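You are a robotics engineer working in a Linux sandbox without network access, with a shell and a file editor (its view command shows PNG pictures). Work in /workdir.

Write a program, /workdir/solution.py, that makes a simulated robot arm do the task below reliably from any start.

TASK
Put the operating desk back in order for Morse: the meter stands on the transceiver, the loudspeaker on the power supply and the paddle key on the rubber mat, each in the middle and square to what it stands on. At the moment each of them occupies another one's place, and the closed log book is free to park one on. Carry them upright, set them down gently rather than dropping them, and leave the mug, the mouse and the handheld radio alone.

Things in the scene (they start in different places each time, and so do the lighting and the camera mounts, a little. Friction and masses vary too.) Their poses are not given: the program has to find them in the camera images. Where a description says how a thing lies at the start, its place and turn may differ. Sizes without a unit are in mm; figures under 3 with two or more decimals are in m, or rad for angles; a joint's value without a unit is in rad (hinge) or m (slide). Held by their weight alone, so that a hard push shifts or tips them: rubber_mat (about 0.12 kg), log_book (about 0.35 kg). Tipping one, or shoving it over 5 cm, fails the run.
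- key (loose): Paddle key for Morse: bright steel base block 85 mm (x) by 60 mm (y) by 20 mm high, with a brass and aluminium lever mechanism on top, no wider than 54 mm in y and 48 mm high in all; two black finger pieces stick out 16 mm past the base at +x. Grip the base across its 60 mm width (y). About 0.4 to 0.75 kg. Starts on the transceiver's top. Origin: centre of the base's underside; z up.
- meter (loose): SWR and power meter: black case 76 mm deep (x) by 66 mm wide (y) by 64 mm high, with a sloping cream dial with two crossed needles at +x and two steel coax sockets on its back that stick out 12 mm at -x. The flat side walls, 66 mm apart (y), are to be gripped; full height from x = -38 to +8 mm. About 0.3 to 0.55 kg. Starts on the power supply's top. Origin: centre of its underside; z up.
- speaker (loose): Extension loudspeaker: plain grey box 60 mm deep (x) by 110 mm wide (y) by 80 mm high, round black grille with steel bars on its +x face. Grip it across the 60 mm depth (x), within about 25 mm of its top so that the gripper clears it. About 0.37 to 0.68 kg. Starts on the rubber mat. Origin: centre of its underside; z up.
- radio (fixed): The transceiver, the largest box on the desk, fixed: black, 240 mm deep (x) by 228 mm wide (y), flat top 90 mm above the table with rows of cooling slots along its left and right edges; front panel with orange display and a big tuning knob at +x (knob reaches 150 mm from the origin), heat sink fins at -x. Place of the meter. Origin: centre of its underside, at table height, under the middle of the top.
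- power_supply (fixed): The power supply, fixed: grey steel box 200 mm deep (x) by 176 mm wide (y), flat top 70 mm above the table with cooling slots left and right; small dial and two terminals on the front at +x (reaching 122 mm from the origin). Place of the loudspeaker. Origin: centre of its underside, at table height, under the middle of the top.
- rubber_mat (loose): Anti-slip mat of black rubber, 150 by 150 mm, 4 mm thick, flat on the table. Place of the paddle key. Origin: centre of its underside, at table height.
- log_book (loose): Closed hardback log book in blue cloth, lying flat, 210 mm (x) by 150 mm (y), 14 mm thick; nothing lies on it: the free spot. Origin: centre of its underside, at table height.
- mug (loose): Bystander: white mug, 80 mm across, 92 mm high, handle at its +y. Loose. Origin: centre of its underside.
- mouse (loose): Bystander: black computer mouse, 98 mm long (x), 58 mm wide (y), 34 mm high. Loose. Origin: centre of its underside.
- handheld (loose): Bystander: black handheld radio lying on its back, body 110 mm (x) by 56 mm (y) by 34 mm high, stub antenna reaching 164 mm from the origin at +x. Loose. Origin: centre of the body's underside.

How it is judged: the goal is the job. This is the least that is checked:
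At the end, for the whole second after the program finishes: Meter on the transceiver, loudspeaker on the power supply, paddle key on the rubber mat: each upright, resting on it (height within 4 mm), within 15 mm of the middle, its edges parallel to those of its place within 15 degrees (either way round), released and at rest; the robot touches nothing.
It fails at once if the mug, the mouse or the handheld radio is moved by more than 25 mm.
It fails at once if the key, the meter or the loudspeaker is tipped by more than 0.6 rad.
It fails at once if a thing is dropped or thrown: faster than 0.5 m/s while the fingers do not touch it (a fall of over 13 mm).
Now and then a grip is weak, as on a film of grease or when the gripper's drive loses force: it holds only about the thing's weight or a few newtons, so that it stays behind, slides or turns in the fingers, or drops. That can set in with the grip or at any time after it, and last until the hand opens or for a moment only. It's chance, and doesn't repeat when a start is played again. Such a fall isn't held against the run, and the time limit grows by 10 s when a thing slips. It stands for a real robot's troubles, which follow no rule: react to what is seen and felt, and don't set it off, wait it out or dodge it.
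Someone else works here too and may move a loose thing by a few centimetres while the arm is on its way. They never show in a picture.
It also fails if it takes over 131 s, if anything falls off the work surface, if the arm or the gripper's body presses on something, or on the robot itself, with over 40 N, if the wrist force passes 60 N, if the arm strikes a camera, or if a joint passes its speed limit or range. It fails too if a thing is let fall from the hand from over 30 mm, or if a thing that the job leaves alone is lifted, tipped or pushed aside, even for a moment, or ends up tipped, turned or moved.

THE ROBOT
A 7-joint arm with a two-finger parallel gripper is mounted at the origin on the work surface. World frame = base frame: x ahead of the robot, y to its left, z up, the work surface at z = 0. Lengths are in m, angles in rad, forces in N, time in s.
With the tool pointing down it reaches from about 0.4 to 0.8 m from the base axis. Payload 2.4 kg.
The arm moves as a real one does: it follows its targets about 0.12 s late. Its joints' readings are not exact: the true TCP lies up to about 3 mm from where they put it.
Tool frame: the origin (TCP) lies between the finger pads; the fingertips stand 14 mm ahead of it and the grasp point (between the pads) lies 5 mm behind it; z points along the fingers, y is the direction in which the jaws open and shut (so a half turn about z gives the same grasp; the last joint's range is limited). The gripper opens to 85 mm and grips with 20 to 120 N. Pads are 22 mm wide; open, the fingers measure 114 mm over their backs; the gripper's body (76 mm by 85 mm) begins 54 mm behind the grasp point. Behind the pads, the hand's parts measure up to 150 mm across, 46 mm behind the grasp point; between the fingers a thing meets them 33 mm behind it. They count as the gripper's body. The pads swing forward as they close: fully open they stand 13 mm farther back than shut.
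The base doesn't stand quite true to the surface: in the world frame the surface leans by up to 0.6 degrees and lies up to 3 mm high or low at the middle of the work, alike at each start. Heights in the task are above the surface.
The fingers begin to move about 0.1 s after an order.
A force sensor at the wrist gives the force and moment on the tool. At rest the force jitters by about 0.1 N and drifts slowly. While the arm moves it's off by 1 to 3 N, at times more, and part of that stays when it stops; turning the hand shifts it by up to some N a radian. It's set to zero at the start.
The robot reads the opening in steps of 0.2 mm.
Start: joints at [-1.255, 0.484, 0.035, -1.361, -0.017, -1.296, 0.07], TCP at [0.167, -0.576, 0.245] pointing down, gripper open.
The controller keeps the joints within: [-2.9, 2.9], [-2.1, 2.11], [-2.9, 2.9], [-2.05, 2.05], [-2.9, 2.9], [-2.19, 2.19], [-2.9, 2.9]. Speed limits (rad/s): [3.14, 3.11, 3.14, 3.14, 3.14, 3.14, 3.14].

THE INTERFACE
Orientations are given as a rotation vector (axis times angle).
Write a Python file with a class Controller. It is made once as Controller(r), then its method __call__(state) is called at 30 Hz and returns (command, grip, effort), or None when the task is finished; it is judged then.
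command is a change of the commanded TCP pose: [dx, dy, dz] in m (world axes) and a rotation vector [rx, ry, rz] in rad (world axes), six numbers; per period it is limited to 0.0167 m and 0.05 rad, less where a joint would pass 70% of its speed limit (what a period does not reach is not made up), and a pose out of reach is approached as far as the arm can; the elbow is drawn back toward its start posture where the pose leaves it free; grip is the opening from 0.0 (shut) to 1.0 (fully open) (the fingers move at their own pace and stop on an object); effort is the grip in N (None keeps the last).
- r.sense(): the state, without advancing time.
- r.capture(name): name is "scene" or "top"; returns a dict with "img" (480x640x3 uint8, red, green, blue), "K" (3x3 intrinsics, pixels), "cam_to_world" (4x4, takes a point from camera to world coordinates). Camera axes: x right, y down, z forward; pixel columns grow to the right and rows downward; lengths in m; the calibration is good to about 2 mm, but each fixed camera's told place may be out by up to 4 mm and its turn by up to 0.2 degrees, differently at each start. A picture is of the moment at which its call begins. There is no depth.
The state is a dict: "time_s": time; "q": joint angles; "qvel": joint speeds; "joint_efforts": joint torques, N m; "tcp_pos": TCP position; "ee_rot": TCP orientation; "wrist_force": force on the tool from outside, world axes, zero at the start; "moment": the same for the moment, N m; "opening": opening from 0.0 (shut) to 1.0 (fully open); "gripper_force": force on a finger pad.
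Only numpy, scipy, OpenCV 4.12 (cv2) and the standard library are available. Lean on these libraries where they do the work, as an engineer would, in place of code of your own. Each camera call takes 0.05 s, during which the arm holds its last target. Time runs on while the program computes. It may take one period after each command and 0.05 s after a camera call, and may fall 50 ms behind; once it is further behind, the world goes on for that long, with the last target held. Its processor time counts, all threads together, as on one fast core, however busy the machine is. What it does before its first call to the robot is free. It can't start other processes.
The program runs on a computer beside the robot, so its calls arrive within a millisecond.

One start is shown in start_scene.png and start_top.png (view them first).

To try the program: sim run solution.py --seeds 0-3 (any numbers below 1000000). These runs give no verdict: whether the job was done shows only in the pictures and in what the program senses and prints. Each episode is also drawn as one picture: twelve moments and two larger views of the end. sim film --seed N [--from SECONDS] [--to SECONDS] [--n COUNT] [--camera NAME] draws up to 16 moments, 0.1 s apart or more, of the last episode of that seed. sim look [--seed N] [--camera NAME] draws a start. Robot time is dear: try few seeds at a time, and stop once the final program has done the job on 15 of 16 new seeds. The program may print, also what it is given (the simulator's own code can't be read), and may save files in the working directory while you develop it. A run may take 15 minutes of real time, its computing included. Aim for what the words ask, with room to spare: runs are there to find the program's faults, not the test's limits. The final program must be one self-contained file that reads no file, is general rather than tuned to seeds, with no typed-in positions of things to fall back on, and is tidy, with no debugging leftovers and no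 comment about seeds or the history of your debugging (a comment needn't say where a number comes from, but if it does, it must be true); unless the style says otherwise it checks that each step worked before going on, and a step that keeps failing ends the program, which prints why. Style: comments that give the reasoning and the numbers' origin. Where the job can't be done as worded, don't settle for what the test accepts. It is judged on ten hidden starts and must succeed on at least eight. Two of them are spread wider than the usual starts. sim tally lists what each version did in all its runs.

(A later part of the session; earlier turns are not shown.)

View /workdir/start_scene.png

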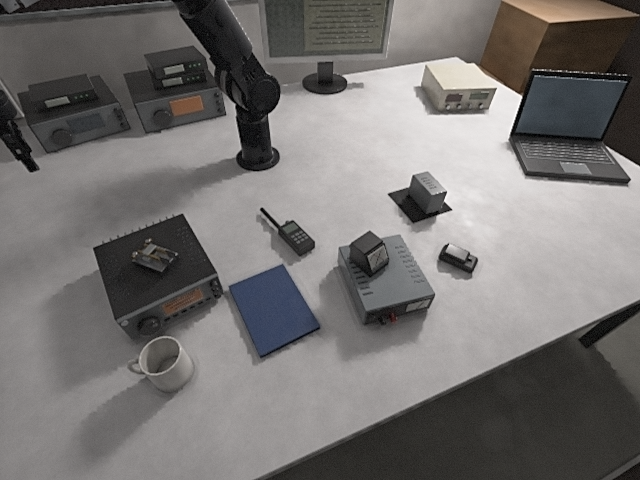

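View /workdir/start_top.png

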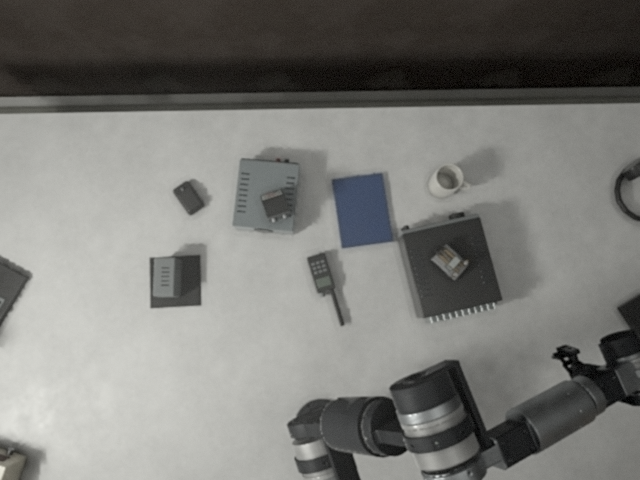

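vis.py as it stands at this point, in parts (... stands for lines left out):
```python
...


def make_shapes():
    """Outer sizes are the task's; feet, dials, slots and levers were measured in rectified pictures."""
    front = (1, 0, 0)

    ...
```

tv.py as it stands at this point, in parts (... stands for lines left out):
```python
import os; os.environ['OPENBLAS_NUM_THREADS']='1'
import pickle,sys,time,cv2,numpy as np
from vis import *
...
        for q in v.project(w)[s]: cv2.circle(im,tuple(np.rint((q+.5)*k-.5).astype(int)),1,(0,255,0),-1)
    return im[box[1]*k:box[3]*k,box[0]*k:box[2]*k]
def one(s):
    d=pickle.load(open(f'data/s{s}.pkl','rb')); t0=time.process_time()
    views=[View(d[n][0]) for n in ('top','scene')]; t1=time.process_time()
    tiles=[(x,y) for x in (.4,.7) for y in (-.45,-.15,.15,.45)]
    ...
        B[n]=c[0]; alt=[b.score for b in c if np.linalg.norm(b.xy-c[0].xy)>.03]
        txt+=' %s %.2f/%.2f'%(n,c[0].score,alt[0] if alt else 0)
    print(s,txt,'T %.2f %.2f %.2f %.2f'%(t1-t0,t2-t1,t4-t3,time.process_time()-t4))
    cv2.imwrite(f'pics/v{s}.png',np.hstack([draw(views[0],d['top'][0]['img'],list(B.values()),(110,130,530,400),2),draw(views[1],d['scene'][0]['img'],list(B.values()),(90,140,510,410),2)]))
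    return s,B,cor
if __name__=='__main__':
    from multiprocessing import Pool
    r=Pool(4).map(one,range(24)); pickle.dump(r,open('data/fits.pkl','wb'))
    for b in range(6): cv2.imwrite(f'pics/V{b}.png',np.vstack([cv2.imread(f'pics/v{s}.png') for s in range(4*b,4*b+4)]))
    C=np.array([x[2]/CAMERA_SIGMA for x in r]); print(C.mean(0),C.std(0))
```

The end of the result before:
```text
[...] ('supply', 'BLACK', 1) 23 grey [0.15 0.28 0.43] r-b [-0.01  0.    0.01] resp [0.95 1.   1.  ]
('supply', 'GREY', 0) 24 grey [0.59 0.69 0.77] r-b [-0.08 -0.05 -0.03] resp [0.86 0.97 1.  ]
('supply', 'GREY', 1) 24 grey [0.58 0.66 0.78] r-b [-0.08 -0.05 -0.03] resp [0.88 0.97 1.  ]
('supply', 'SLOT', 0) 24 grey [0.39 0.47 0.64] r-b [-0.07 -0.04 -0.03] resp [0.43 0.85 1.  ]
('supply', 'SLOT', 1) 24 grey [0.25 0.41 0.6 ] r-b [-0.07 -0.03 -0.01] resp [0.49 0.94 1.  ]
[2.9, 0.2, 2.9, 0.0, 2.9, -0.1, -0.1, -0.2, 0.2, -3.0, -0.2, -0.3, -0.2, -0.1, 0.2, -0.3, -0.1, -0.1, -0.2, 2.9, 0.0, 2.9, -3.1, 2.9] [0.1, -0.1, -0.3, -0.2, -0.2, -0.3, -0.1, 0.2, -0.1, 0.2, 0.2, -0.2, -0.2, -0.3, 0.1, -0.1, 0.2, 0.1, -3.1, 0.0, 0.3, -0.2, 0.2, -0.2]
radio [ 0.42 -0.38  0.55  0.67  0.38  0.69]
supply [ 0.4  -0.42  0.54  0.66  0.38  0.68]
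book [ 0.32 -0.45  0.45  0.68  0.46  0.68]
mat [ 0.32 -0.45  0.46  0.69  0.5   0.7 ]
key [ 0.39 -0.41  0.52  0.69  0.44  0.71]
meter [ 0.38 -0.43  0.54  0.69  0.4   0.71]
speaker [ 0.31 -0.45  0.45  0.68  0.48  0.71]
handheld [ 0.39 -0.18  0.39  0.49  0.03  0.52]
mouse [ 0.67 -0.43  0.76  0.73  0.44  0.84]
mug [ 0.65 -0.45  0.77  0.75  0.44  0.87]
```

```bash
cd /workdir; cat > solution.py <<'E'
"""Put the Morse desk in order: meter on the transceiver, loudspeaker on the supply, key on the mat.

Everything stands upright on a surface of known height, so a pose is just (x, y, yaw). It is found by
matching a small 3D model of edges and colours to both cameras at once. The job is a loop: look, choose the
next move from where things are now, make it. A slip or a shifted thing is just one more turn of that loop.
Lengths are in m, except in the shape models, which are written in mm.
"""
import cv2
import numpy as np
from scipy import ndimage, sparse
from scipy.optimize import least_squares
from scipy.sparse.csgraph import dijkstra
from scipy.spatial import ConvexHull
from scipy.spatial.transform import Rotation

MM = 1e-3
PERIOD = 1 / 30
UP = (0.0, 0.0, 1.0)

PLACES = ("radio", "supply", "book", "mat")
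FIXED = ("radio", "supply")
BYSTANDERS = ("handheld", "mouse", "mug")
STARTS_ON = {"key": "radio", "meter": "supply", "speaker": "mat"}
BELONGS_ON = {"key": "mat", "meter": "radio", "speaker": "supply"}


class Failure(Exception):
    """The job cannot go on; the message says why."""


def desk_z(x, y):
    """Height of the desk in the base frame, alike at each start: a plane fitted to seven fingertip touches."""
    return 0.0004 + 0.0014 * x - 0.0045 * y


def rot_z(angle):
    c, s = np.cos(angle), np.sin(angle)
    return np.array([[c, -s, 0.0], [s, c, 0.0], [0.0, 0.0, 1.0]])


def wrap(angle, period=2 * np.pi):
    return (angle + period / 2) % period - period / 2


def ramp(value, zero, one):
    return np.clip((value - zero) / (one - zero), 0.0, 1.0)


def grid(half, step):
    n = int(np.ceil(half / step - 1e-9))
    return np.arange(-n, n + 1) * step


def azimuth(point):
    return np.arctan2(point[1], point[0])


# ---------------------------------------------------------------------------------------------- shape models

# A picture becomes a stack of evidence maps: one per edge direction, then one per colour.
DIRECTIONS = 8
BLACK, GREY, BLUE, BRASS, LIGHT, SLOT = range(DIRECTIONS, DIRECTIONS + 6)


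class Shape:
    """A convex side profile (x, z) extruded along y, with edge samples and colour spots to look for.

    `period` is the turn after which it looks the same; `reach` is how far along x its knobs stick out.
    """

    def __init__(self, profile, width, spacing, period, reach=0, outline=True):
        profile = np.array(profile, float)
        n = len(profile)
        left, right = (np.c_[profile[:, 0], np.full(n, y), profile[:, 1]] for y in (width / 2, -width / 2))
        corners = np.r_[left, right] * MM
        self.planes = ConvexHull(corners).equations
        self.half, self.height = corners.max(0)[:2], corners[:, 2].max()
        self.radius = np.linalg.norm(self.half)
        self.extent = np.maximum(self.half, (reach * MM, 0))
        self.spacing, self.period = spacing, period
        self.edges = np.zeros((0, 4, 3))  # point, tangent, and the normals of the two faces that meet there
        self.spots = np.zeros((0, 2, 3))  # point, normal
        self.colours, self.shares = np.zeros(0, int), np.zeros(0)
        if outline:
            d = np.roll(profile, -1, 0) - profile
            normals = np.c_[d[:, 1], np.zeros(n), -d[:, 0]] / np.linalg.norm(d, axis=1)[:, None]
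            for i in range(n):
                self.line(left[i - 1], left[i], normals[i - 1], (0, 1, 0))
                self.line(right[i - 1], right[i], normals[i - 1], (0, -1, 0))
                self.line(left[i], right[i], normals[i - 1], normals[i])

    def line(self, a, b, normal, other):
        a, b = np.array(a, float), np.array(b, float)
        length = np.linalg.norm(b - a)
        n = round(length / self.spacing)
        new = [(MM * (a + (i + 0.5) / n * (b - a)), (b - a) / length, normal, other) for i in range(n)]
        self.edges = np.r_[self.edges, np.reshape(new, (-1, 4, 3))]

    def marking(self, corners, normal=UP):
        """Add a closed outline that lies on one face."""
        for i in range(len(corners)):
            self.line(corners[i - 1], corners[i], normal, normal)

    def paint(self, colour, xzs, ys, normal=UP):
        """Add a patch of spots. Each patch counts alike, so a small display can tell front from back."""
        new = [(MM * np.array([x, y, z]), normal) for x, z in xzs for y in ys]
        self.spots = np.r_[self.spots, new]
        self.colours = np.r_[self.colours, [colour] * len(new)]
        self.shares = np.r_[self.shares, [1 / len(new)] * len(new)]


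def make_shapes():
    """Outer sizes are the task's; feet, dials, slots and levers were measured in rectified pictures."""
    front, back = (1, 0, 0), (-1, 0, 0)

    def box(depth, height, feet=0):
        return [(-depth / 2, feet), (depth / 2, feet), (depth / 2, height), (-depth / 2, height)]

    def panel(start, end, y0, y1):
        return [(x, y, z) for (x, z), y in ((start, y0), (end, y0), (end, y1), (start, y1))]

    def block(depth, width, height, colour, period, feet=0, reach=0):
        shape = Shape(box(depth, height, feet), width, min(16, width / 6), period, reach)
        spread = np.linspace(-0.42, 0.42, 4)
        shape.paint(colour, [(x, height) for x in spread * depth], spread * width)
        return shape

    radio = block(240, 228, 90, BLACK, 2 * np.pi, feet=10, reach=150)
    radio.paint(BRASS, [(130, 42), (130, 62)], (-15, 10, 35, 60), front)  # the orange display
    radio.paint(GREY, [(125, 88)], np.linspace(-100, 100, 6))  # the top of the front panel

    supply = block(200, 176, 70, GREY, 2 * np.pi, feet=8, reach=122)
    supply.paint(SLOT, [(x, 70) for x in np.linspace(-56, 56, 8)], (-67, 67))
    supply.paint(BLACK, [(100, 40), (100, 60)], (-70, -35, 0), front)

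    handheld = block(110, 56, 34, BLACK, 2 * np.pi)
    handheld.paint(BLACK, [(x, 17) for x in np.linspace(70, 155, 8)], (17,))  # the antenna

    # White on a pale desk, the mug shows best by its rim.
    mug = Shape(box(80, 92), 80, 10, 0.1, outline=False)
    mug.marking([(38.5 * np.cos(a), 38.5 * np.sin(a), 92) for a in np.radians(np.arange(0, 360, 15))])
    mug.paint(LIGHT, [(-27, 92), (27, 92)], (-27, 27))

    speaker = Shape(box(60, 80), 110, 9, np.pi)
    speaker.paint(GREY, [(-22, 80), (22, 80)], np.linspace(-45, 45, 5))
    speaker.paint(SLOT, [(-7, 80), (7, 80)], np.linspace(-24, 24, 5))

    meter = Shape([(-38, 0), (38, 0), (38, 12), (8, 64), (-38, 64)], 66, 7, 2 * np.pi, reach=50)
    slope = (0.87, 0, 0.5)
    meter.marking(panel((12, 57), (31, 24), -29, 29), slope)
    meter.paint(LIGHT, [(16, 50), (21.5, 40.5), (27, 31)], (-20, 0, 20), slope)
    meter.paint(BLACK, [(-30, 64), (-15, 64), (0, 64)], (-24, 0, 24))
    meter.paint(BLACK, [(-38, 40), (-38, 54)], (-22, 0, 22), back)

    # The key's polished sides mirror what it stands on, so only its upward faces are used.
    key = Shape(box(85, 48), 60, 6, 2 * np.pi, reach=59, outline=False)
    key.marking(panel((-42.5, 20), (42.5, 20), -30, 30))
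    key.marking(panel((-16, 48), (4, 48), -15.5, 15.5))
    key.paint(LIGHT, [(-10, 48), (-2, 48)], (-9, 0, 9))
    key.paint(BRASS, [(x, 38) for x in (-25, 13, 19, 25, 31)], (-10.5, 10.5))

    return {"radio": radio, "supply": supply, "mat": block(150, 150, 4, BLACK, np.pi / 2),
            "book": block(210, 150, 14, BLUE, np.pi), "mouse": block(98, 58, 34, BLACK, np.pi),
            "handheld": handheld, "mug": mug, "key": key, "meter": meter, "speaker": speaker}


SHAPES = make_shapes()


class Body:
    """A shape at a pose; `level` is the height of its underside above the desk."""

    def __init__(self, name, xy, yaw, level=0.0):
        self.name, self.shape = name, SHAPES[name]
        self.xy, self.yaw, self.level = np.array(xy, float), yaw, level
        self.score = 0.0

    @property
    def origin(self):
        return np.array([*self.xy, desk_z(*self.xy) + self.level])

    @property
    def top(self):
        return self.level + self.shape.height

    def to_world(self, points):
        return points @ rot_z(self.yaw).T + self.origin

    def to_local(self, points):
        return (points - self.origin) @ rot_z(self.yaw)

    def covers(self, xy, margin=0.0):
        return (np.abs(self.to_local(np.array([*xy, 0.0]))[:2]) < self.shape.half + margin).all()

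    def apart(self, other):
        """About how far a corner moves from this pose to the other."""
        turn = wrap(self.yaw - other.yaw, self.shape.period)
        return np.linalg.norm(self.xy - other.xy) + self.shape.radius * abs(turn)

    def hides(self, points, eye):
        """Which points have this body between them and the eye: each ray is clipped by the hull's planes."""
        start, planes = self.to_local(points), self.shape.planes
        rate = (self.to_local(eye) - start) @ planes[:, :3].T
        t = -(start @ planes[:, :3].T + planes[:, 3]) / np.where(rate == 0, 1e-12, rate)
        return np.where(rate >= 0, t, 1.0).min(1) - np.where(rate < 0, t, 0.0).max(1) > 0.005


# ---------------------------------------------------------------------------------------------------- vision

NEUTRAL = 0.35  # taken off all evidence, so that a miss counts against a pose and a hidden spot counts nothing
SURE = 0.1      # least evidence, per share in sight, for a match to be believed
# The told camera poses may be out by 4 mm and 0.2 degrees. Their height is held almost fixed: it would
# otherwise take up the slight way in which blur swells bright areas.
CAMERA_SIGMA = np.array([2.3 * MM, 2.3 * MM, 0.3 * MM] + [np.radians(0.1)] * 3)


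class View:
    """One picture as evidence maps, with the arm blanked out."""

    def __init__(self, shot, correction, blinds):
        self.K, self.told = np.array(shot["K"]), np.array(shot["cam_to_world"])
        self.correct(correction)
        image = shot["img"].astype(np.float32)
        self.free = np.ones(image.shape[:2], np.uint8)
        for corners in blinds:
            cv2.fillConvexPoly(self.free, cv2.convexHull(self.project(corners).astype(np.int32)), 0)

        # Colours are taken relative to the desk around them, which cancels the lamps' tint and falloff.
        # A closing 200 pixels wide wipes even the transceiver off the desk.
        small = cv2.medianBlur(cv2.resize(image, None, fx=1 / 8, fy=1 / 8, interpolation=cv2.INTER_AREA), 3)
        desk = cv2.blur(cv2.morphologyEx(small, cv2.MORPH_CLOSE, np.ones((25, 25), np.uint8)), (9, 9))
        image /= cv2.resize(desk + 1, image.shape[1::-1])
        # A blurred edge is steepest at its true place only in linear light, so the gamma is undone.
        self.light = cv2.GaussianBlur(image.mean(2) ** 2.2, (0, 0), 0.6)
        r, g, b = cv2.split(cv2.GaussianBlur(image, (0, 0), 0.7))
        grey = (r + g + b) / 3

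        # Edge strength saturates early: black on black must count nearly as much as black on white.
        log = np.log(grey + 0.15)
        gx, gy = (cv2.Scharr(log, -1, dx, 1 - dx, scale=1 / 32) for dx in (1, 0))
        size, angle = cv2.cartToPolar(gx, gy)
        strength = size / (size + 0.04)
        maps = [strength * np.maximum(np.cos(2 * (angle - i * np.pi / DIRECTIONS)), 0) ** 2
                for i in range(DIRECTIONS)]
        # Measured against the desk, black cases are about 0.35 as bright, grey ones 0.65, the dial 0.55 or more.
        blue = ramp((b - r) / (grey + 0.1), 0.15, 0.3)
        maps += [ramp(grey, 0.6, 0.42) * (1 - blue),
                 ramp(grey, 0.38, 0.5) * ramp(grey, 1.0, 0.85) * (1 - blue),
                 blue,
                 ramp(r - b, 0.03, 0.11),
                 ramp(grey, 0.45, 0.62),
                 ramp(cv2.morphologyEx(log, cv2.MORPH_BLACKHAT, np.ones((3, 3), np.uint8)), 0.01, 0.06)]
        self.sharp = (np.array(maps) - NEUTRAL) * self.free
        # Widened by a pixel, so that a coarse grid of poses cannot step over a match.
        self.wide = np.array([cv2.dilate(m, np.ones((3, 3), np.uint8)) for m in self.sharp])

    def correct(self, correction):
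        rotation = Rotation.from_rotvec(correction[3:]).as_matrix() @ self.told[:3, :3]
        self.eye, self.KR = self.told[:3, 3] + correction[:3], self.K @ rotation.T

    def project(self, points):
        h = (points - self.eye) @ self.KR.T
        return h[..., :2] / h[..., 2:]

    def pixels(self, points):
        """(rows, columns) at which the points show."""
        return tuple(np.rint(self.project(points)[:, ::-1]).astype(int).clip(0, np.array(self.free.shape) - 1).T)

    def sees(self, points, others):
        seen = self.free[self.pixels(points)] > 0
        for other in others:
            seen &= ~other.hides(points, self.eye)
        return seen

    def edges(self, body):
        """The body's edge samples that face this camera, and their unit normals in the picture."""
        point, tangent, n1, n2 = body.shape.edges.transpose(1, 0, 2)
        ray = body.to_local(self.eye) - point
        ray /= np.linalg.norm(ray, axis=1)[:, None]
        c1, c2 = (n1 * ray).sum(1), (n2 * ray).sum(1)
        # A crease beside a thin or grazing face would blur into the outline next to it.
        inner = (np.minimum(c1, c2) > 0.25) & (body.shape.height > 0.04)
        d = self.project(body.to_world(point + MM * tangent)) - self.project(body.to_world(point))
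        length = np.linalg.norm(d, axis=1) + 1e-12
        keep = ((c1 * c2 < 0) | inner) & (length > 0.12)  # and not seen end on
        return point[keep], (d[:, ::-1] * (1, -1) / length[:, None])[keep]

    def probes(self, body):
        """World points to test, the map to read for each, and its weight: 0.7 for edges, 0.3 for colours."""
        shape = body.shape
        points, normals = self.edges(body)
        directions = np.rint(azimuth(normals.T) * DIRECTIONS / np.pi).astype(int) % DIRECTIONS
        spots, facing = shape.spots.transpose(1, 0, 2)
        ray = body.to_local(self.eye) - spots
        keep = (facing * ray).sum(1) > 0.15 * np.linalg.norm(ray, axis=1)
        weights = np.r_[np.full(len(points), 0.7 / len(points)), 0.3 * shape.shares[keep] / shape.shares.sum()]
        return body.to_world(np.r_[points, spots[keep]]), np.r_[directions, shape.colours[keep]], weights

    def scores(self, body, offsets, wide):
        """The evidence for the body at each of many (x, y) offsets from its pose."""
        points, channels, weights = self.probes(body)
        a = np.float32((points - self.eye) @ self.KR.T)
        b = np.float32(offsets @ self.KR[:, :2].T)
        depth = a[:, 2:] + b[:, 2]
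        rows, columns = self.free.shape
        u = np.int32((a[:, :1] + b[:, 0]) / depth + 0.5).clip(0, columns - 1)
        v = np.int32((a[:, 1:2] + b[:, 1]) / depth + 0.5).clip(0, rows - 1)
        maps = self.wide if wide else self.sharp
        return np.float32(weights) @ maps.take((np.int32(channels[:, None]) * rows + v) * columns + u)

    def measure(self, body, others, reach):
        """Find, to a quarter pixel, the picture's edge within `reach` pixels across each edge sample."""
        points, normals = self.edges(body)
        seen = self.sees(body.to_world(points), others)
        points, normals = points[seen], normals[seen]
        if not seen.any():
            return points, normals, np.zeros(0), np.zeros(0)
        uv = self.project(body.to_world(points))
        steps = grid(reach + 0.5, 0.25)
        across = uv[:, None] + steps[:, None] * normals[:, None]
        along = normals[:, None, ::-1] * (1, -1)
        profile = np.mean([cv2.remap(self.light, np.float32(across + k * along), None, cv2.INTER_CUBIC)
                           for k in (-1, 0, 1)], axis=0).clip(0)
        ahead, behind, steps = profile[:, 4:], profile[:, :-4], steps[2:-2]
        slope = np.abs(ahead - behind)
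        peak = slope == ndimage.maximum_filter1d(slope, 3, mode="constant", cval=np.inf)
        merit = peak * np.abs(np.sqrt(ahead) - np.sqrt(behind)) * np.exp(-(steps / reach) ** 2)
        best = merit.max(1)
        return points, normals, (uv * normals).sum(1) + steps[merit.argmax(1)], best / (best + 0.03)


def evidence(views, body, others):
    """(evidence per share in sight, share in sight); the share is 1 for each camera with a full view."""
    total = share = 0.0
    for view in views:
        points, channels, weights = view.probes(body)
        weights = weights * view.sees(points, others)
        total += weights @ view.sharp[(channels, *view.pixels(points))]
        share += weights.sum()
    return total / max(share, 1e-9), share


def sweep(views, body, half, step, turns, wide):
    """For each turn, the best position on a square grid about the body's pose."""
    offsets = np.stack(np.meshgrid(grid(half, step), grid(half, step)), -1).reshape(-1, 2)
    found = []
    for turn in turns:
        trial = Body(body.name, body.xy, body.yaw + turn, body.level)
        scores = sum(view.scores(trial, offsets, wide) for view in views)
        trial.xy, trial.score = body.xy + offsets[scores.argmax()], scores.max()
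        found.append(trial)
    return found


def search(views, guesses, half, turn=np.pi, allowed=lambda body: True, keep=5, scouts=None):
    """The best allowed pose within `half` and `turn` of any guess, or None: a coarse grid, then a fine one."""
    shape = guesses[0].shape
    step = 0.008 if shape.radius > 0.1 else 0.005  # two to three pixels
    turn_step = 1.4 * step / shape.radius
    turns = grid(min(turn, shape.period / 2), turn_step)
    rough = [body for guess in guesses for body in sweep(scouts or views, guess, half, step, turns, True)]
    best = []
    for body in sorted(rough, key=lambda b: -b.score):
        if len(best) < keep and allowed(body) and all(body.apart(b) > 2.5 * step for b in best):
            best.append(body)
    fine = [b for body in best for b in sweep(views, body, 1.5 * step, step / 4, grid(turn_step, turn_step / 3), False)]
    return max(fine, key=lambda b: b.score, default=None)


def refine(views, bodies, others=(), align=False):
    """Robust least squares on the measured edges. With `align` it also returns camera pose corrections,
    the smallest that make both cameras agree, which averages their errors."""
    n = 3 * len(bodies)
    x = np.r_[np.ravel([[*b.xy, b.yaw] for b in bodies]), np.zeros(6 * len(views) * align)]

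    def apply(x):
        for body, pose in zip(bodies, x[:n].reshape(-1, 3)):
            body.xy, body.yaw = pose[:2].copy(), pose[2]
        for view, correction in zip(views, x[n:].reshape(-1, 6)):
            view.correct(correction * CAMERA_SIGMA)

    def residuals(x):
        apply(x)
        # The priors are scaled to the scatter of a measured edge, about half a pixel.
        return np.concatenate([0.5 * x[n:]] + [weights * ((view.project(body.to_world(points)) * normals).sum(1) - at)
                                               for view, body, (points, normals, at, weights) in measured])

    for reach in (4, 3, 2, 2) if align else (2.5, 2):
        measured = [(view, body, view.measure(body, [o for o in (*bodies, *others) if o.name != body.name], reach))
                    for view in views for body in bodies]
        x = least_squares(residuals, x, loss="soft_l1", f_scale=0.4, x_scale="jac", max_nfev=6).x
        apply(x)
    return x[n:].reshape(-1, 6) * CAMERA_SIGMA


def arm_blinds(state, holding):
    """Boxes (as corner points) that enclose the arm and what it holds.

    Link lengths and sideways offsets were fitted to logged joint angles and TCP positions; the boxes'
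    sizes were read from pictures.
    """
    def box(origin, rotation, xs, ys, zs):
        return origin + rotation.apply([(x, y, z) for x in xs for y in ys for z in zs])

    q, tcp, tool = state["q"], np.array(state["tcp_pos"]), Rotation.from_rotvec(state["ee_rot"])
    upper = Rotation.from_euler("ZYZ", q[:3])
    fore = upper * Rotation.from_euler("YZ", (-q[3], q[4]))
    shoulder = rot_z(q[0]) @ (0, 0.076, 0.27)
    elbow = shoulder + upper.apply((0, -0.065, 0.44))
    wrist = elbow + fore.apply((0, -0.046, 0.407))
    blinds = [box(shoulder, upper, (-0.06, 0.06), (-0.11, 0.02), (0, 0.44)),
              box(elbow, upper, (-0.07, 0.07), (-0.06, 0.13), (-0.12, 0.07)),
              box(elbow, fore, (-0.05, 0.05), (-0.05, 0.05), (0, 0.407)),
              box(wrist, fore, (-0.05, 0.05), (-0.03, 0.12), (-0.06, 0.05)),
              box(tcp, tool, (-0.04, 0.04), (-0.042, 0.042), (-0.3, -0.055)),
              box(tcp, tool, (-0.02, 0.02), (-0.072, 0.072), (-0.09, -0.035))]
    blinds += [box(tcp, tool, (-0.014, 0.014), (side * 0.028, side * 0.06), (-0.04, 0.008)) for side in (1, -1)]
    if holding:
        size = SHAPES[holding].extent.max() + 0.005
        blinds.append(box(tcp, tool, (-size, size), (-0.036, 0.036), (-0.04, GRIPS[holding].height + 0.005)))
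    return blinds


class Desk:
    """What is known of where everything is."""

    # Search tiles, 0.3 m square, that cover the reachable part of the desk in front of the robot.
    TILES = [(x, y) for x in (0.37, 0.67) for y in (-0.48, -0.16, 0.16, 0.48)]

    def __init__(self, robot):
        self.robot = robot
        self.bodies = {}
        self.corrections = np.zeros((2, 6))
        self.views = []

    def __getitem__(self, name):
        return self.bodies[name]

    def others(self, name):
        return [body for body in self.bodies.values() if body.name != name]

    def look(self, holding=None):
        blinds = arm_blinds(self.robot.sense(), holding)
        self.views = [View(self.robot.capture(camera), correction, blinds)
                      for camera, correction in zip(("top", "scene"), self.corrections)]

    def support(self, xy):
        """The place under a point, or None for the bare desk."""
        return next((self[name] for name in PLACES if name in self.bodies and self[name].covers(xy)), None)

    def level(self, xy):
        place = self.support(xy)
        return place.top if place else 0.0

    def accept(self, body):
        """Polish a match and keep it, if the pictures bear it out."""
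        if body is None:
            return False
        others = self.others(body.name)
        if body.name not in BYSTANDERS:
            refine(self.views, [body], others)
        quality, share = evidence(self.views, body, others)
        if quality < SURE or share < 0.35:
            return False
        self.bodies[body.name] = body
        return True

    def scan(self, name):
        """Search the bare desk, coarsely by the top camera alone."""
        def free(body):
            return not any(other.covers(body.xy, body.shape.half.min() / 2) for other in self.others(name))

        guesses = [Body(name, tile, 0.0) for tile in self.TILES]
        return search(self.views, guesses, 0.16, allowed=free, keep=12, scouts=self.views[:1])

    def survey(self):
        """Find everything, and line the two cameras up with each other."""
        self.bodies, self.corrections = {}, np.zeros((2, 6))
        self.look()
        for name in PLACES:
            self.bodies[name] = self.scan(name)
        refine(self.views, list(self.bodies.values()), align=True)
        # With the cameras agreeing, the nearly square boxes' fronts can be told with certainty.
        for name in PLACES:
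            if not self.accept(search(self.views, [self[name]], 0.016)):
                raise Failure(f"cannot find the {name}")
        for name, place in STARTS_ON.items():
            if not self.find(name, self[place].xy, 0.1):
                raise Failure(f"cannot find the {name} on the {place}")
        self.corrections = refine(self.views, list(self.bodies.values()), align=True)
        for name in BYSTANDERS:
            self.accept(self.scan(name))

    def find(self, name, xy, half):
        """Search for a thing at any turn, on every surface within `half` of a point."""
        def stands(body):
            return abs(self.level(body.xy) - body.level) < 0.015  # it may lie across the mat's or the book's edge

        levels = {self.level(xy + (dx, dy)) for dx in grid(half, half / 4) for dy in grid(half, half / 4)}
        return self.accept(search(self.views, [Body(name, xy, 0.0, level) for level in levels], half,
                                  allowed=stands, keep=10))

    def track(self, name):
        """Find a body again, allowing for a shift of a few centimetres. False if it is hidden or gone."""
        old = self[name]
        if evidence(self.views, old, self.others(name))[1] < 0.35:
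            return False
        return self.accept(search(self.views, [old], 0.06, turn=0.5, keep=3))


# -------------------------------------------------------------------------------------------- carrying route

REACH = (0.38, 0.78)  # radii between which the hand is led
CELL = 0.01


def carry_route(desk, name, start, goal):
    """Points (x, y, height of the thing's underside above the desk) along which to carry it.

    A grip may fail at any moment, so the route keeps low, over flat ground and away from the other loose
    things where it can: what falls there lands upright and hits nothing.
    """
    corner, size = np.array([0.0, -0.85]), (90, 170)
    centres = corner + CELL * np.stack(np.indices(size), -1)
    ground, loose, taken = np.zeros(size), np.zeros(size, bool), np.zeros(size)
    # The thing's radius and a margin; loose things get 3 cm more, as someone may shift them meanwhile.
    room = SHAPES[name].radius + 0.025
    for body in desk.others(name):
        local = body.to_local(np.dstack([centres, ground]))[..., :2]
        extent = body.shape.extent
        if body.name == "handheld":  # body and antenna span -55 to 164 mm
            local, extent = local - (0.055, 0), (0.11, 0.028)
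        elif body.name == "mug":  # the handle may be on any side
            extent = (0.065, 0.065)
        gap = np.linalg.norm(np.maximum(np.abs(local) - extent, 0), axis=-1)
        if body.name in PLACES:
            ground[gap == 0] = body.top
        else:
            loose |= gap < room - 0.01
        taken = np.maximum(taken, body.top * (gap < room + (0 if body.name in FIXED else 0.03)))
    for unseen in set(BYSTANDERS) - set(desk.bodies):  # it could be anywhere
        taken = np.maximum(taken, SHAPES[unseen].height)

    ledge = ndimage.morphological_gradient(ground, size=11)  # a step in the ground within 5 cm
    radius = np.linalg.norm(centres, axis=-1)
    cost = (1 + 8 * loose + 6 * ramp(ledge, 0.005, 0.04) + 20 * (taken - ground).clip(0)
            + 1000 * np.abs(radius - radius.clip(*REACH))).ravel()
    index = np.arange(cost.size).reshape(size)
    links = [(index[:-1], index[1:], 1), (index[:, :-1], index[:, 1:], 1),
             (index[:-1, :-1], index[1:, 1:], 2 ** 0.5), (index[:-1, 1:], index[1:, :-1], 2 ** 0.5)]
    graph = sum(sparse.csr_array((length * (cost[a] + cost[b]).ravel(), (a.ravel(), b.ravel())), (cost.size,) * 2)
                for a, b, length in links)

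    def cell(xy):
        return tuple(np.rint((xy - corner) / CELL).astype(int).clip(0, np.array(size) - 1).T)

    _, toward_goal = dijkstra(graph, directed=False, indices=index[cell(goal)], return_predecessors=True)
    nodes = [index[cell(start)]]
    while toward_goal[nodes[-1]] >= 0:
        nodes.append(toward_goal[nodes[-1]])
    # Padding with the end points keeps them in place while the corners are rounded.
    path = np.vstack([[start] * 12, centres.reshape(-1, 2)[nodes[1:-1]], [goal] * 12])
    path = resample(ndimage.gaussian_filter1d(path, 3, axis=0, mode="nearest", radius=11), CELL / 2)
    # Ramps of 45 degrees lead up to each obstacle; widening them before smoothing keeps every point clear.
    along = np.arange(len(path)) * CELL / 2
    height = (taken[cell(path)] - np.abs(along - along[:, None])).max(1)
    height = ndimage.uniform_filter1d(ndimage.maximum_filter1d(height, 7), 7, mode="nearest")
    return np.c_[path, height + GRIPS[name].clearance]


def arc_lengths(points):
    return np.r_[0, np.linalg.norm(np.diff(points, axis=0), axis=1).cumsum()]


def points_at(points, lengths, wanted):
    return np.transpose([np.interp(wanted, lengths, column) for column in points.T])


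def resample(points, step):
    lengths = arc_lengths(points)
    return points_at(points, lengths, np.linspace(0, lengths[-1], int(lengths[-1] / step) + 2))


# ---------------------------------------------------------------------------------------------- arm and grip

OPEN = 0.085
EFFORT = 60.0  # eight times the heaviest thing's weight, half of what the gripper can give


class Grip:
    """How a thing is held: the TCP's `ahead` (along x) and `height` in its frame, and the hand's `turn` to it."""

    def __init__(self, width, ahead, height, turn, overlap):
        self.width, self.ahead, self.height, self.turn = width, ahead, height, turn
        # It can slide down by the pads' overlap and still be held; even then it must clear what is below.
        self.clearance = overlap + 0.008


# At these widths the fingertips are 7 to 9 mm below the TCP, and the palm is 38 mm above it. The key's height
# is midway between tips that miss its base and a palm that meets its levers; the others are gripped as deep
# as leaves 8 mm under the palm. The meter is held near the centroid of its wedge, so that it hangs level.
GRIPS = {"key": Grip(0.060, 0.0, 0.016, 0.0, overlap=0.022),
         "meter": Grip(0.066, -0.005, 0.034, 0.0, overlap=0.037),
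         "speaker": Grip(0.060, 0.0, 0.050, np.pi / 2, overlap=0.039)}


class Arm:
    """Motions of the downward hand, whose pose is (x, y, z, yaw). Each is a generator of commands."""

    def __init__(self, state):
        self.state, self.width = state, OPEN
        self.rotation = Rotation.from_rotvec(state["ee_rot"])
        self.target = np.array([*state["tcp_pos"], azimuth(self.rotation.apply((1, 0, 0)))])

    @property
    def position(self):
        return np.array(self.state["tcp_pos"])

    @property
    def lift(self):
        """Upward force on the hand."""
        return self.state["wrist_force"][2]

    @property
    def opening(self):
        return self.state["opening"] * OPEN

    def step(self, pose):
        rotation = Rotation.from_euler("ZX", (pose[3], np.pi))
        command = np.r_[pose[:3] - self.target[:3], (rotation * self.rotation.inv()).as_rotvec()]
        self.target, self.rotation = np.array(pose), rotation
        self.state = yield command, self.width / OPEN, EFFORT

    def rest(self, seconds):
        """Hold still; returns the mean upward force of the last 0.1 s."""
        forces = []
        for _ in range(round(seconds / PERIOD)):
            yield from self.step(self.target)
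            forces.append(self.lift)
        return np.mean(forces[-3:])

    def follow(self, poses, speed, stop=lambda: False):
        """Run through the poses with smooth ramps, braking on the path if `stop`. True if the end is reached."""
        poses = np.vstack([self.target, poses])
        lengths = arc_lengths(poses * (1, 1, 1, 0.3))  # a radian counts 0.3 m, which keeps turns under the limit
        acceleration, s, v, braking = 0.7, 0.0, 0.0, False
        while s < lengths[-1]:
            braking = braking or stop()
            if braking:
                v -= 3 * acceleration * PERIOD
                if v <= 0:
                    return False
            else:
                v = min(v + acceleration * PERIOD, speed, np.sqrt(1.6 * acceleration * (lengths[-1] - s)))
            s += v * PERIOD
            yield from self.step(points_at(poses, lengths, s))
        return not braking

    def to_height(self, z, speed=0.25):
        return (yield from self.follow([[*self.target[:2], z, self.target[3]]], speed))

    def settle(self):
        """Wait out the arm's lag, and make up whatever the controller's limits cut from the commands."""
        goal = self.target
        for _ in range(3):
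            for _ in range(15):
                yield from self.rest(0.1 if np.linalg.norm(self.position - goal[:3]) < 0.01 else 0.2)
                if np.abs(self.state["qvel"]).max() < 0.02:
                    break
            rotation = Rotation.from_rotvec(self.state["ee_rot"])
            error = (rotation * self.rotation.inv()).as_rotvec()
            if np.linalg.norm(self.position - goal[:3]) < 0.003 and np.linalg.norm(error) < 0.015:
                return
            self.target, self.rotation = np.array([*self.position, goal[3] + error[2]]), rotation
            yield from self.follow([goal], 0.1)
        raise Failure(f"the arm cannot reach {goal[:3].round(3)}")

    def feel_down(self, z, baseline, pace=1.0, force=3.5):
        """Go down to z, or until the hand is pushed up by `force`. True on contact.

        At contact the arm's lag (0.19 s with the reaction) turns into force by its stiffness, measured at about
        2.7 / r^2 N/mm at radius r. Full pace keeps that near 30 N, half the wrist's limit.
        """
        speed = pace * min(0.058 * (self.target[:2] ** 2).sum(), 0.03)
        while self.lift - baseline < force:
            if self.target[2] <= z:
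                return False
            yield from self.step(self.target - (0, 0, min(speed * PERIOD, self.target[2] - z + 1e-9), 0))
        yield from self.step(np.array([*self.target[:2], self.position[2], self.target[3]]))
        return True

    def close(self):
        """Close until the fingers stop."""
        self.width = 0.0
        yield from self.rest(0.3)
        for _ in range(15):
            before = self.opening
            yield from self.rest(0.1)
            if before - self.opening < 0.3 * MM:
                return

    def open(self):
        """Open, the first millimetres slowly, so that a thing that is not quite flat eases down."""
        for self.width in np.linspace(self.opening - 0.001, self.opening + 0.004, 9).clip(0, OPEN):
            yield from self.rest(PERIOD)
        self.width = OPEN
        for _ in range(60):
            yield from self.rest(PERIOD)
            if self.opening > OPEN - 0.003:
                return
        raise Failure("the gripper does not open")


# ------------------------------------------------------------------------------------------------------- job

TRAVEL_Z = 0.195  # empty hand: 4 cm over the tallest stack, the meter on the transceiver
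HOVER = 0.04      # over a thing's top, from where the scene camera still sees it under the hand
CENTRED, SQUARE = 0.008, np.radians(6)  # about half of what the task allows, the rest is left to the cameras
MAX_TRIES = 6     # per thing; parking takes two


class Controller:
    def __init__(self, robot):
        self.desk, self.arm = Desk(robot), Arm(robot.sense())
        self.home = self.arm.target.copy()
        self.tries = dict.fromkeys(BELONGS_ON, 0)
        self.job = self.run()
        next(self.job)

    def __call__(self, state):
        try:
            return self.job.send(state)
        except StopIteration:
            print("Done: meter, loudspeaker and key are seen centred and square on their places.")
        except Failure as failure:
            print(f"Stopped: {failure}.")
        return None

    def run(self):
        self.arm.state = yield
        self.desk.survey()
        while True:
            move = self.next_move()
            if move is None:
                yield from self.inspect()
                if self.next_move() is None:
                    return
                continue
            name, place = move
            self.tries[name] += 1
            if self.tries[name] > MAX_TRIES:
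                raise Failure(f"the {name} is still not in place after {MAX_TRIES} tries")
            trouble = yield from self.transfer(name, place)
            if trouble:
                print(f"The {name} {trouble}; looking again.")
                yield from self.inspect()

    def in_place(self, name):
        thing, place = self.desk[name], self.desk[BELONGS_ON[name]]
        return (np.linalg.norm(thing.xy - place.xy) < CENTRED
                and abs(wrap(thing.yaw - place.yaw, min(np.pi, place.shape.period))) < SQUARE)

    def next_move(self):
        """(thing, place): the nearest thing whose place is free, else the one with the least detour by the book."""
        desk = self.desk

        def free(place, name):
            return not any(desk[place].covers(desk[other].xy, 0.04) for other in BELONGS_ON if other != name)

        def detour(name):
            a, book, b = desk[name].xy, desk["book"].xy, desk[BELONGS_ON[name]].xy
            return np.linalg.norm(a - book) + np.linalg.norm(book - b) - np.linalg.norm(a - b)

        waiting = [name for name in BELONGS_ON if not self.in_place(name)]
        if not waiting:
            return None
        ready = [name for name in waiting if free(BELONGS_ON[name], name)]
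        if ready:
            name = min(ready, key=lambda n: np.linalg.norm(desk[n].xy - self.arm.target[:2]))
            return name, BELONGS_ON[name]
        name = min(waiting, key=detour)
        if not free("book", name):
            raise Failure("every place is taken, the log book too")
        return name, "book"

    def travel(self, pose):
        """Take the empty hand up, round the base at travelling height, and down to the pose."""
        arm = self.arm
        if arm.target[2] < TRAVEL_Z:
            yield from arm.to_height(TRAVEL_Z)
        start, end = ([np.hypot(*p[:2]), azimuth(p), max(p[2], TRAVEL_Z), p[3]] for p in (arm.target, pose))
        r, angle, z, yaw = np.linspace(start, end, 40).T
        yield from arm.follow(np.c_[r * np.cos(angle), r * np.sin(angle), z, yaw], 0.4)
        yield from arm.to_height(pose[2], 0.2)
        yield from arm.settle()

    def inspect(self):
        """Swing the arm out of both cameras' way, on the nearer side, and find all loose things anew."""
        arm, desk = self.arm, self.desk
        aside = np.array([self.home[0], np.copysign(self.home[1], arm.target[1]), TRAVEL_Z, 0.0])
        aside[3] = arm.target[3] + azimuth(aside) - azimuth(arm.target)
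        yield from self.travel(aside)
        desk.look()
        for name in ("mat", "book"):
            if not (desk.track(name) or desk.accept(desk.scan(name))):
                raise Failure(f"cannot find the {name} any more")
        for name in BELONGS_ON:
            if not (desk.find(name, desk[name].xy, 0.08) or desk.find(name, desk[name].xy, 0.2)):
                raise Failure(f"cannot find the {name} standing upright any more")

    def hand_pose(self, body, flip):
        """The hand's pose when it holds the body; `flip` counts half turns, which give the same grasp."""
        grip = GRIPS[body.name]
        return np.array([*body.to_world(np.array([grip.ahead, 0, grip.height])), body.yaw + grip.turn + flip * np.pi])

    def destination(self, thing, place):
        """The thing in the middle of the place, square to it by the smaller turn."""
        place = self.desk[place]
        # Of the square mat's two axes, take the one that runs like the transceiver's.
        yaw = place.yaw
        if place.name == "mat":
            yaw = self.desk["radio"].yaw + wrap(yaw - self.desk["radio"].yaw, np.pi / 2)
        return Body(thing.name, place.xy, thing.yaw + wrap(yaw - thing.yaw, np.pi), place.top)

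    def choose_flip(self, thing, goal):
        """The grasp with the least turn to get there that keeps the last joint well within its 2.9 rad."""
        def cost(flip):
            poses = [self.hand_pose(body, flip) for body in (thing, goal)]
            twist = max(abs(azimuth(pose) - pose[3]) for pose in poses)  # about the last joint's angle
            return abs(poses[0][3] - self.arm.target[3]) + 100 * max(twist - 2.2, 0)

        return min(range(-6, 7), key=cost)

    def transfer(self, name, place):
        """Move one thing. Returns None, or what went wrong, with the hand open and empty."""
        arm, desk, grip = self.arm, self.desk, GRIPS[name]

        # Hover until a fresh look finds the thing right under the hand.
        for attempt in range(4):
            thing = desk[name]
            flip = self.choose_flip(thing, self.destination(thing, place))
            hover = self.hand_pose(thing, flip)
            hover[2] = thing.origin[2] + thing.shape.height + HOVER
            yield from self.travel(hover)
            desk.look()
            if not desk.track(name):
                return "is not where it was"
            if desk[name].apart(thing) < 0.01:
                break
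        else:
            return "keeps moving"
        desk[name].yaw = thing.yaw + wrap(desk[name].yaw - thing.yaw, thing.shape.period)
        thing = desk[name]
        for other in list(desk.bodies):
            if other != name and other not in FIXED:
                desk.track(other)

        # Straddle it, by feel from just above its top: a finger may yet land on it.
        grasp = self.hand_pose(thing, flip)
        yield from arm.follow([[*grasp[:2], hover[2] - HOVER + 0.008, grasp[3]]], 0.15)
        unloaded = yield from arm.rest(0.3)
        if (yield from arm.feel_down(grasp[2], unloaded, force=5.0)) and arm.position[2] > grasp[2] + 0.004:
            return "met a finger"
        unloaded = yield from arm.rest(0.25)
        yield from arm.close()
        if abs(arm.opening - grip.width) > 0.004:
            yield from arm.open()
            return "is not squarely between the fingers"

        def empty():
            return arm.opening < grip.width - 0.006

        # Carry it. The mat or the book may have been shifted meanwhile, so look again on arrival.
        for attempt in range(3):
            goal = self.destination(thing, place)
            end = self.hand_pose(goal, flip)
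            route = carry_route(desk, name, arm.target[:2], end[:2])
            z = desk_z(*route.T[:2]) + route[:, 2] + grip.height
            yaw = np.linspace(arm.target[3], end[3], len(route))
            held = yield from arm.follow([[*arm.target[:2], z[0], yaw[0]]], 0.12, empty)
            held = held and (yield from arm.follow(np.c_[route[:, :2], z, yaw], 0.3, empty))
            if not held:
                break
            yield from arm.settle()
            if place in FIXED:
                break
            desk.look(holding=name)
            if not desk.track(place) or self.destination(thing, place).apart(goal) < 0.003:
                break

        if held:
            yield from arm.to_height(end[2] + grip.clearance, 0.12)
            loaded = yield from arm.rest(0.3)
            touched = yield from arm.feel_down(end[2] + 0.005, loaded)
            touched = touched or (yield from arm.feel_down(end[2] - 0.01, loaded, pace=0.4))
            yield from arm.rest(0.2)
            yield from arm.feel_down(arm.target[2] - 0.004, unloaded, pace=0.2, force=2.0)
            held = not empty()
        thing.xy = arm.position[:2]
        if not held:
            yield from arm.rest(0.6)
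            yield from arm.open()
            return "slipped from the fingers"
        desk.bodies[name] = goal
        yield from arm.open()
        return None
E
cat > harness.py <<'E'

# ---- development wrapper: logs sensors, matches and pictures
import pickle, time as _t
_LOG={'st':[],'looks':[],'ev':[]}; _C=Controller; _R=[None]
np.set_printoptions(precision=3,suppress=True,linewidth=200)
def _now(): return _R[0].sense()['time_s']
def _ev(*a): s='%.1f '%_now()+' '.join(map(str,a)); _LOG['ev'].append(s)
class _Rob:
    def __init__(s,r): s.r=r
    def sense(s): return s.r.sense()
    def capture(s,n): c=s.r.capture(n); _LOG['looks'][-1][n]=c; return c
def _snap(d): return {n:(b.xy.copy(),float(b.yaw),b.level) for n,b in d.bodies.items()}
_look=Desk.look
def look(s,holding=None):
    _LOG['looks'].append(dict(t=_now(),state=s.robot.sense(),holding=holding,cor=s.corrections.copy(),before=_snap(s),after=_snap(s))); _ev('look',len(_LOG['looks'])-1,holding); _look(s,holding)
Desk.look=look
_acc=Desk.accept
def accept(s,b,*a,**k):
    old=s.bodies.get(b.name) if b else None
    ok=_acc(s,b,*a,**k)
    if b:
        q,sh=evidence(s.views,b,s.others(b.name)); d=(b.xy-old.xy)*1e3 if old else np.zeros(2)
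        _ev('   ','ok ' if ok else 'REJ',b.name,'q %.2f sh %.2f'%(q,sh),b.xy,'%.2f lv %.3f'%(b.yaw,b.level),'d',d.round(1),'%.1f'%(np.degrees(wrap(b.yaw-old.yaw,b.shape.period)) if old else 0),'MOVED' if np.abs(d).max()>8 else '')
    _LOG['looks'][-1]['after']=_snap(s)
    return ok
Desk.accept=accept
def _wrapgen(cls,n,fmt):
    f=getattr(cls,n)
    def g(s,*a,**k):
        r=yield from f(s,*a,**k); _ev(n,fmt(s,a,k,r)); return r
    setattr(cls,n,g)
_wrapgen(Arm,'feel_down',lambda s,a,k,r:'%s to %.1f at %.1f dF %.1f'%(r,a[0]*1e3,s.position[2]*1e3,s.lift-a[1]))
_wrapgen(Arm,'close',lambda s,a,k,r:'%.1f mm %.0f N F %s'%(s.opening*1e3,s.state['gripper_force'],s.state['wrist_force']))
_wrapgen(Arm,'open',lambda s,a,k,r:'')
_wrapgen(_C,'transfer',lambda s,a,k,r:'%s -> %s ======'%(a,r))
class Controller(_C):
    def __init__(s,r): _R[0]=r; super().__init__(_Rob(r)); s.n=0; s.fn='/workdir/data/run_%s.pkl'%('%.5f'%r.capture('top')['cam_to_world'][0,3])
    def __call__(s,st):
        _LOG['st'].append((st,s.arm.target.copy(),s.arm.width))
        try: out=super().__call__(st)
        except Exception:
            import traceback; traceback.print_exc(); out=None
        s.n+=1
        if out is None:
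            d=s.desk
            if all(n in d.bodies for n in BELONGS_ON):
                print('END',' '.join('%s %.1fmm %.1fdeg'%(n,1e3*np.linalg.norm(d[n].xy-d[p].xy),np.degrees(wrap(d[n].yaw-d[p].yaw,min(np.pi,d[p].shape.period)))) for n,p in BELONGS_ON.items()),'|',[e for e in _LOG['ev'] if 'MOVED' in e or 'REJ' in e])
            pickle.dump(_LOG,open(s.fn,'wb'))
        elif s.n%30==0: pickle.dump({'st':_LOG['st'][-30:],'ev':_LOG['ev']},open(s.fn+'.part','ab'))
        return out
E
cat > go.sh <<'E'
#!/bin/bash
# run seeds one by one (up to four side by side) with the logging wrapper
cd /workdir; cat solution.py harness.py > dev.py; rm -f data/run_*; touch data/stamp
sim run dev.py --seeds $1 | tee data/last.txt
python3 - <<'P'
import glob,os,re,pickle
txt=open('data/last.txt').read()
for m in re.finditer(r'seed (\d+): .*?ID (\S+)',txt,re.S):
    for ext in ('','.part'):
        if os.path.exists(m[2]+ext): os.rename(m[2]+ext,f'data/r{m[1]}.pkl'+ext)
P
E
chmod +x go.sh; sed -i "s/\[0,3\])$/[0,3]); print('ID',s.fn)/" harness.py
cat > tv.py <<'E'
import os; os.environ['OPENBLAS_NUM_THREADS']='1'
import pickle,sys,time,cv2,numpy as np
from solution import *
cv2.setNumThreads(1)
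class Fake:
    def __init__(s,d): s.d=d
    def sense(s): return s.d['state']
    def capture(s,n): c=s.d[n]; return c[0] if isinstance(c,list) else c
def draw(v,img,bodies,box,k=2):
    im=(255*(img[...,::-1]/255)**.7).astype('u1'); im=cv2.resize(im,None,fx=k,fy=k,interpolation=cv2.INTER_CUBIC)
    cs,_=cv2.findContours(cv2.resize(1-v.free,None,fx=k,fy=k),cv2.RETR_LIST,cv2.CHAIN_APPROX_SIMPLE); cv2.drawContours(im,cs,-1,(0,0,255),1)
    for b in bodies:
        p,n=v.edges(b); w=b.to_world(p); s=v.sees(w,[o for o in bodies if o is not b])
        for q in v.project(w)[s]: cv2.circle(im,tuple(np.rint((q+.5)*k-.5).astype(int)),1,(0,255,0),-1)
    return im[box[1]*k:box[3]*k,box[0]*k:box[2]*k]
def pair(D,d): f=Fake(d); B=list(D.bodies.values()); return np.hstack([draw(D.views[0],f.capture('top')['img'],B,(100,110,550,400)),draw(D.views[1],f.capture('scene')['img'],B,(80,120,530,410))])
def one(s):
    d=pickle.load(open(f'data/s{s}.pkl','rb')); t0=time.process_time(); D=Desk(Fake(d))
    try: D.survey()
    except Failure as e: print(s,e)
    txt='%d T %.1f'%(s,time.process_time()-t0)
    for n,b in D.bodies.items():
        q=evidence(D.views,b,D.others(n))[0]; txt+=' %s %.2f'%(n[:3],q)
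        if n in('radio','supply','meter'):
            alt=max(search(D.views,[Body(n,b.xy,b.yaw+k*np.pi/2,b.level)],.02,turn=.6).score for k in (1,2,3)); txt+='(%.2f)'%((search(D.views,[b],.005,turn=.05).score-alt)/2)
        if n in FIXED and abs(wrap(b.yaw))>.6: txt+=' FLIP'
    cv2.imwrite(f'pics/v{s}.png',pair(D,d)); return txt
if __name__=='__main__':
    from multiprocessing import Pool
    print('\n'.join(Pool(4).map(one,range(24))))
E
python3 tv.py
```

```text
0 T 4.5 rad 0.32(0.05) sup 0.27(0.05) boo 0.40 mat 0.50 key 0.35 met 0.28(0.21) spe 0.21 han 0.35 mou 0.15 mug 0.38
1 T 4.1 rad 0.29(0.10) sup 0.25(0.01) boo 0.44 mat 0.54 key 0.30 met 0.29(0.25) spe 0.30 han 0.36 mou 0.20 mug 0.33
2 T 4.4 rad 0.32(0.04) sup 0.30(0.04) boo 0.41 mat 0.48 key 0.33 met 0.30(0.21) spe 0.31 han 0.37 mou 0.23 mug 0.37
3 T 4.1 rad 0.41(0.03) sup 0.28(0.05) boo 0.44 mat 0.52 key 0.27 met 0.31(0.22) spe 0.27 han 0.35 mou 0.24 mug 0.37
4 T 3.9 rad 0.28(0.06) sup 0.25(0.04) boo 0.45 mat 0.51 key 0.30 met 0.27(0.20) spe 0.24 han 0.35 mou 0.21 mug 0.39
5 T 4.4 rad 0.34(0.03) sup 0.24(0.03) boo 0.46 mat 0.47 key 0.25 met 0.28(0.17) spe 0.29 han 0.38 mou 0.16 mug 0.37
6 T 4.2 rad 0.37(0.06) sup 0.27(0.03) boo 0.41 mat 0.48 key 0.34 met 0.17(0.13) spe 0.19 han 0.32 mou 0.20 mug 0.35
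7 T 4.3 rad 0.36(0.09) sup 0.26(0.03) boo 0.36 mat 0.46 key 0.35 met 0.25(0.22) spe 0.27 han 0.36 mou 0.20 mug 0.36
8 T 4.4 rad 0.28(0.07) sup 0.27(0.03) boo 0.46 mat 0.47 key 0.33 met 0.27(0.23) spe 0.27 han 0.34 mou 0.23 mug 0.38
9 T 4.2 rad 0.30(0.09) sup 0.27(0.03) boo 0.41 mat 0.50 key 0.27 met 0.29(0.21) spe 0.32 han 0.38 mou 0.16 mug 0.38
10 T 4.1 rad 0.33(0.05) sup 0.23(0.03) boo 0.39 mat 0.48 key 0.35 met 0.20(0.17) spe 0.35 han 0.32 mou 0.17 mug 0.41
11 T 4.4 rad 0.33(0.08) sup 0.29(0.03) boo 0.44 mat 0.55 key 0.32 met 0.33(0.23) spe 0.27 han 0.37 mou 0.22 mug 0.37
12 T 4.1 rad 0.33(0.10) sup 0.22(0.03) boo 0.42 mat 0.53 key 0.35 met 0.24(0.09) spe 0.33 han 0.31 mou 0.16 mug 0.36
13 T 4.1 rad 0.31(0.05) sup 0.21(0.03) boo 0.42 mat 0.50 key 0.34 met 0.26(0.19) spe 0.34 han 0.36 mou 0.21 mug 0.35
14 T 4.2 rad 0.39(0.06) sup 0.20(0.03) boo 0.39 mat 0.49 key 0.27 met 0.23(0.18) spe 0.28 han 0.38 mou 0.22 mug 0.36
15 T 4.4 rad 0.34(0.04) sup 0.20(0.03) boo 0.46 mat 0.47 key 0.34 met 0.17(0.05) spe 0.32 han 0.36 mou 0.14 mug 0.37
16 T 3.9 rad 0.37(0.06) sup 0.20(0.03) boo 0.43 mat 0.52 key 0.37 met 0.31(0.16) spe 0.33 han 0.39 mou 0.15 mug 0.37
17 T 3.9 rad 0.26(0.04) sup 0.27(0.03) boo 0.41 mat 0.52 key 0.26 met 0.25(0.20) spe 0.22 han 0.34 mou 0.22 mug 0.36
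18 T 4.5 rad 0.29(0.07) sup 0.23(0.03) boo 0.42 mat 0.50 key 0.26 met 0.25(0.15) spe 0.31 han 0.37 mou 0.19 mug 0.36
19 T 4.2 rad 0.24(0.05) sup 0.25(0.03) boo 0.46 mat 0.50 key 0.32 met 0.28(0.23) spe 0.18 han 0.34 mou 0.19 mug 0.35
20 T 4.1 rad 0.36(0.05) sup 0.28(0.03) boo 0.42 mat 0.49 key 0.26 met 0.19(0.14) spe 0.31 han 0.37 mou 0.22 mug 0.38
21 T 4.2 rad 0.35(0.09) sup 0.25(0.03) boo 0.44 mat 0.52 key 0.34 met 0.26(0.11) spe 0.35 han 0.35 mou 0.17 mug 0.38
22 T 4.2 rad 0.41(0.03) sup 0.23(0.05) boo 0.32 mat 0.49 key 0.32 met 0.20(0.21) spe 0.38 han 0.37 mou 0.17 mug 0.35
23 T 4.2 rad 0.35(0.08) sup 0.26(0.03) boo 0.45 mat 0.49 key 0.35 met 0.23(0.14) spe 0.31 han 0.38 mou 0.19 mug 0.38
```

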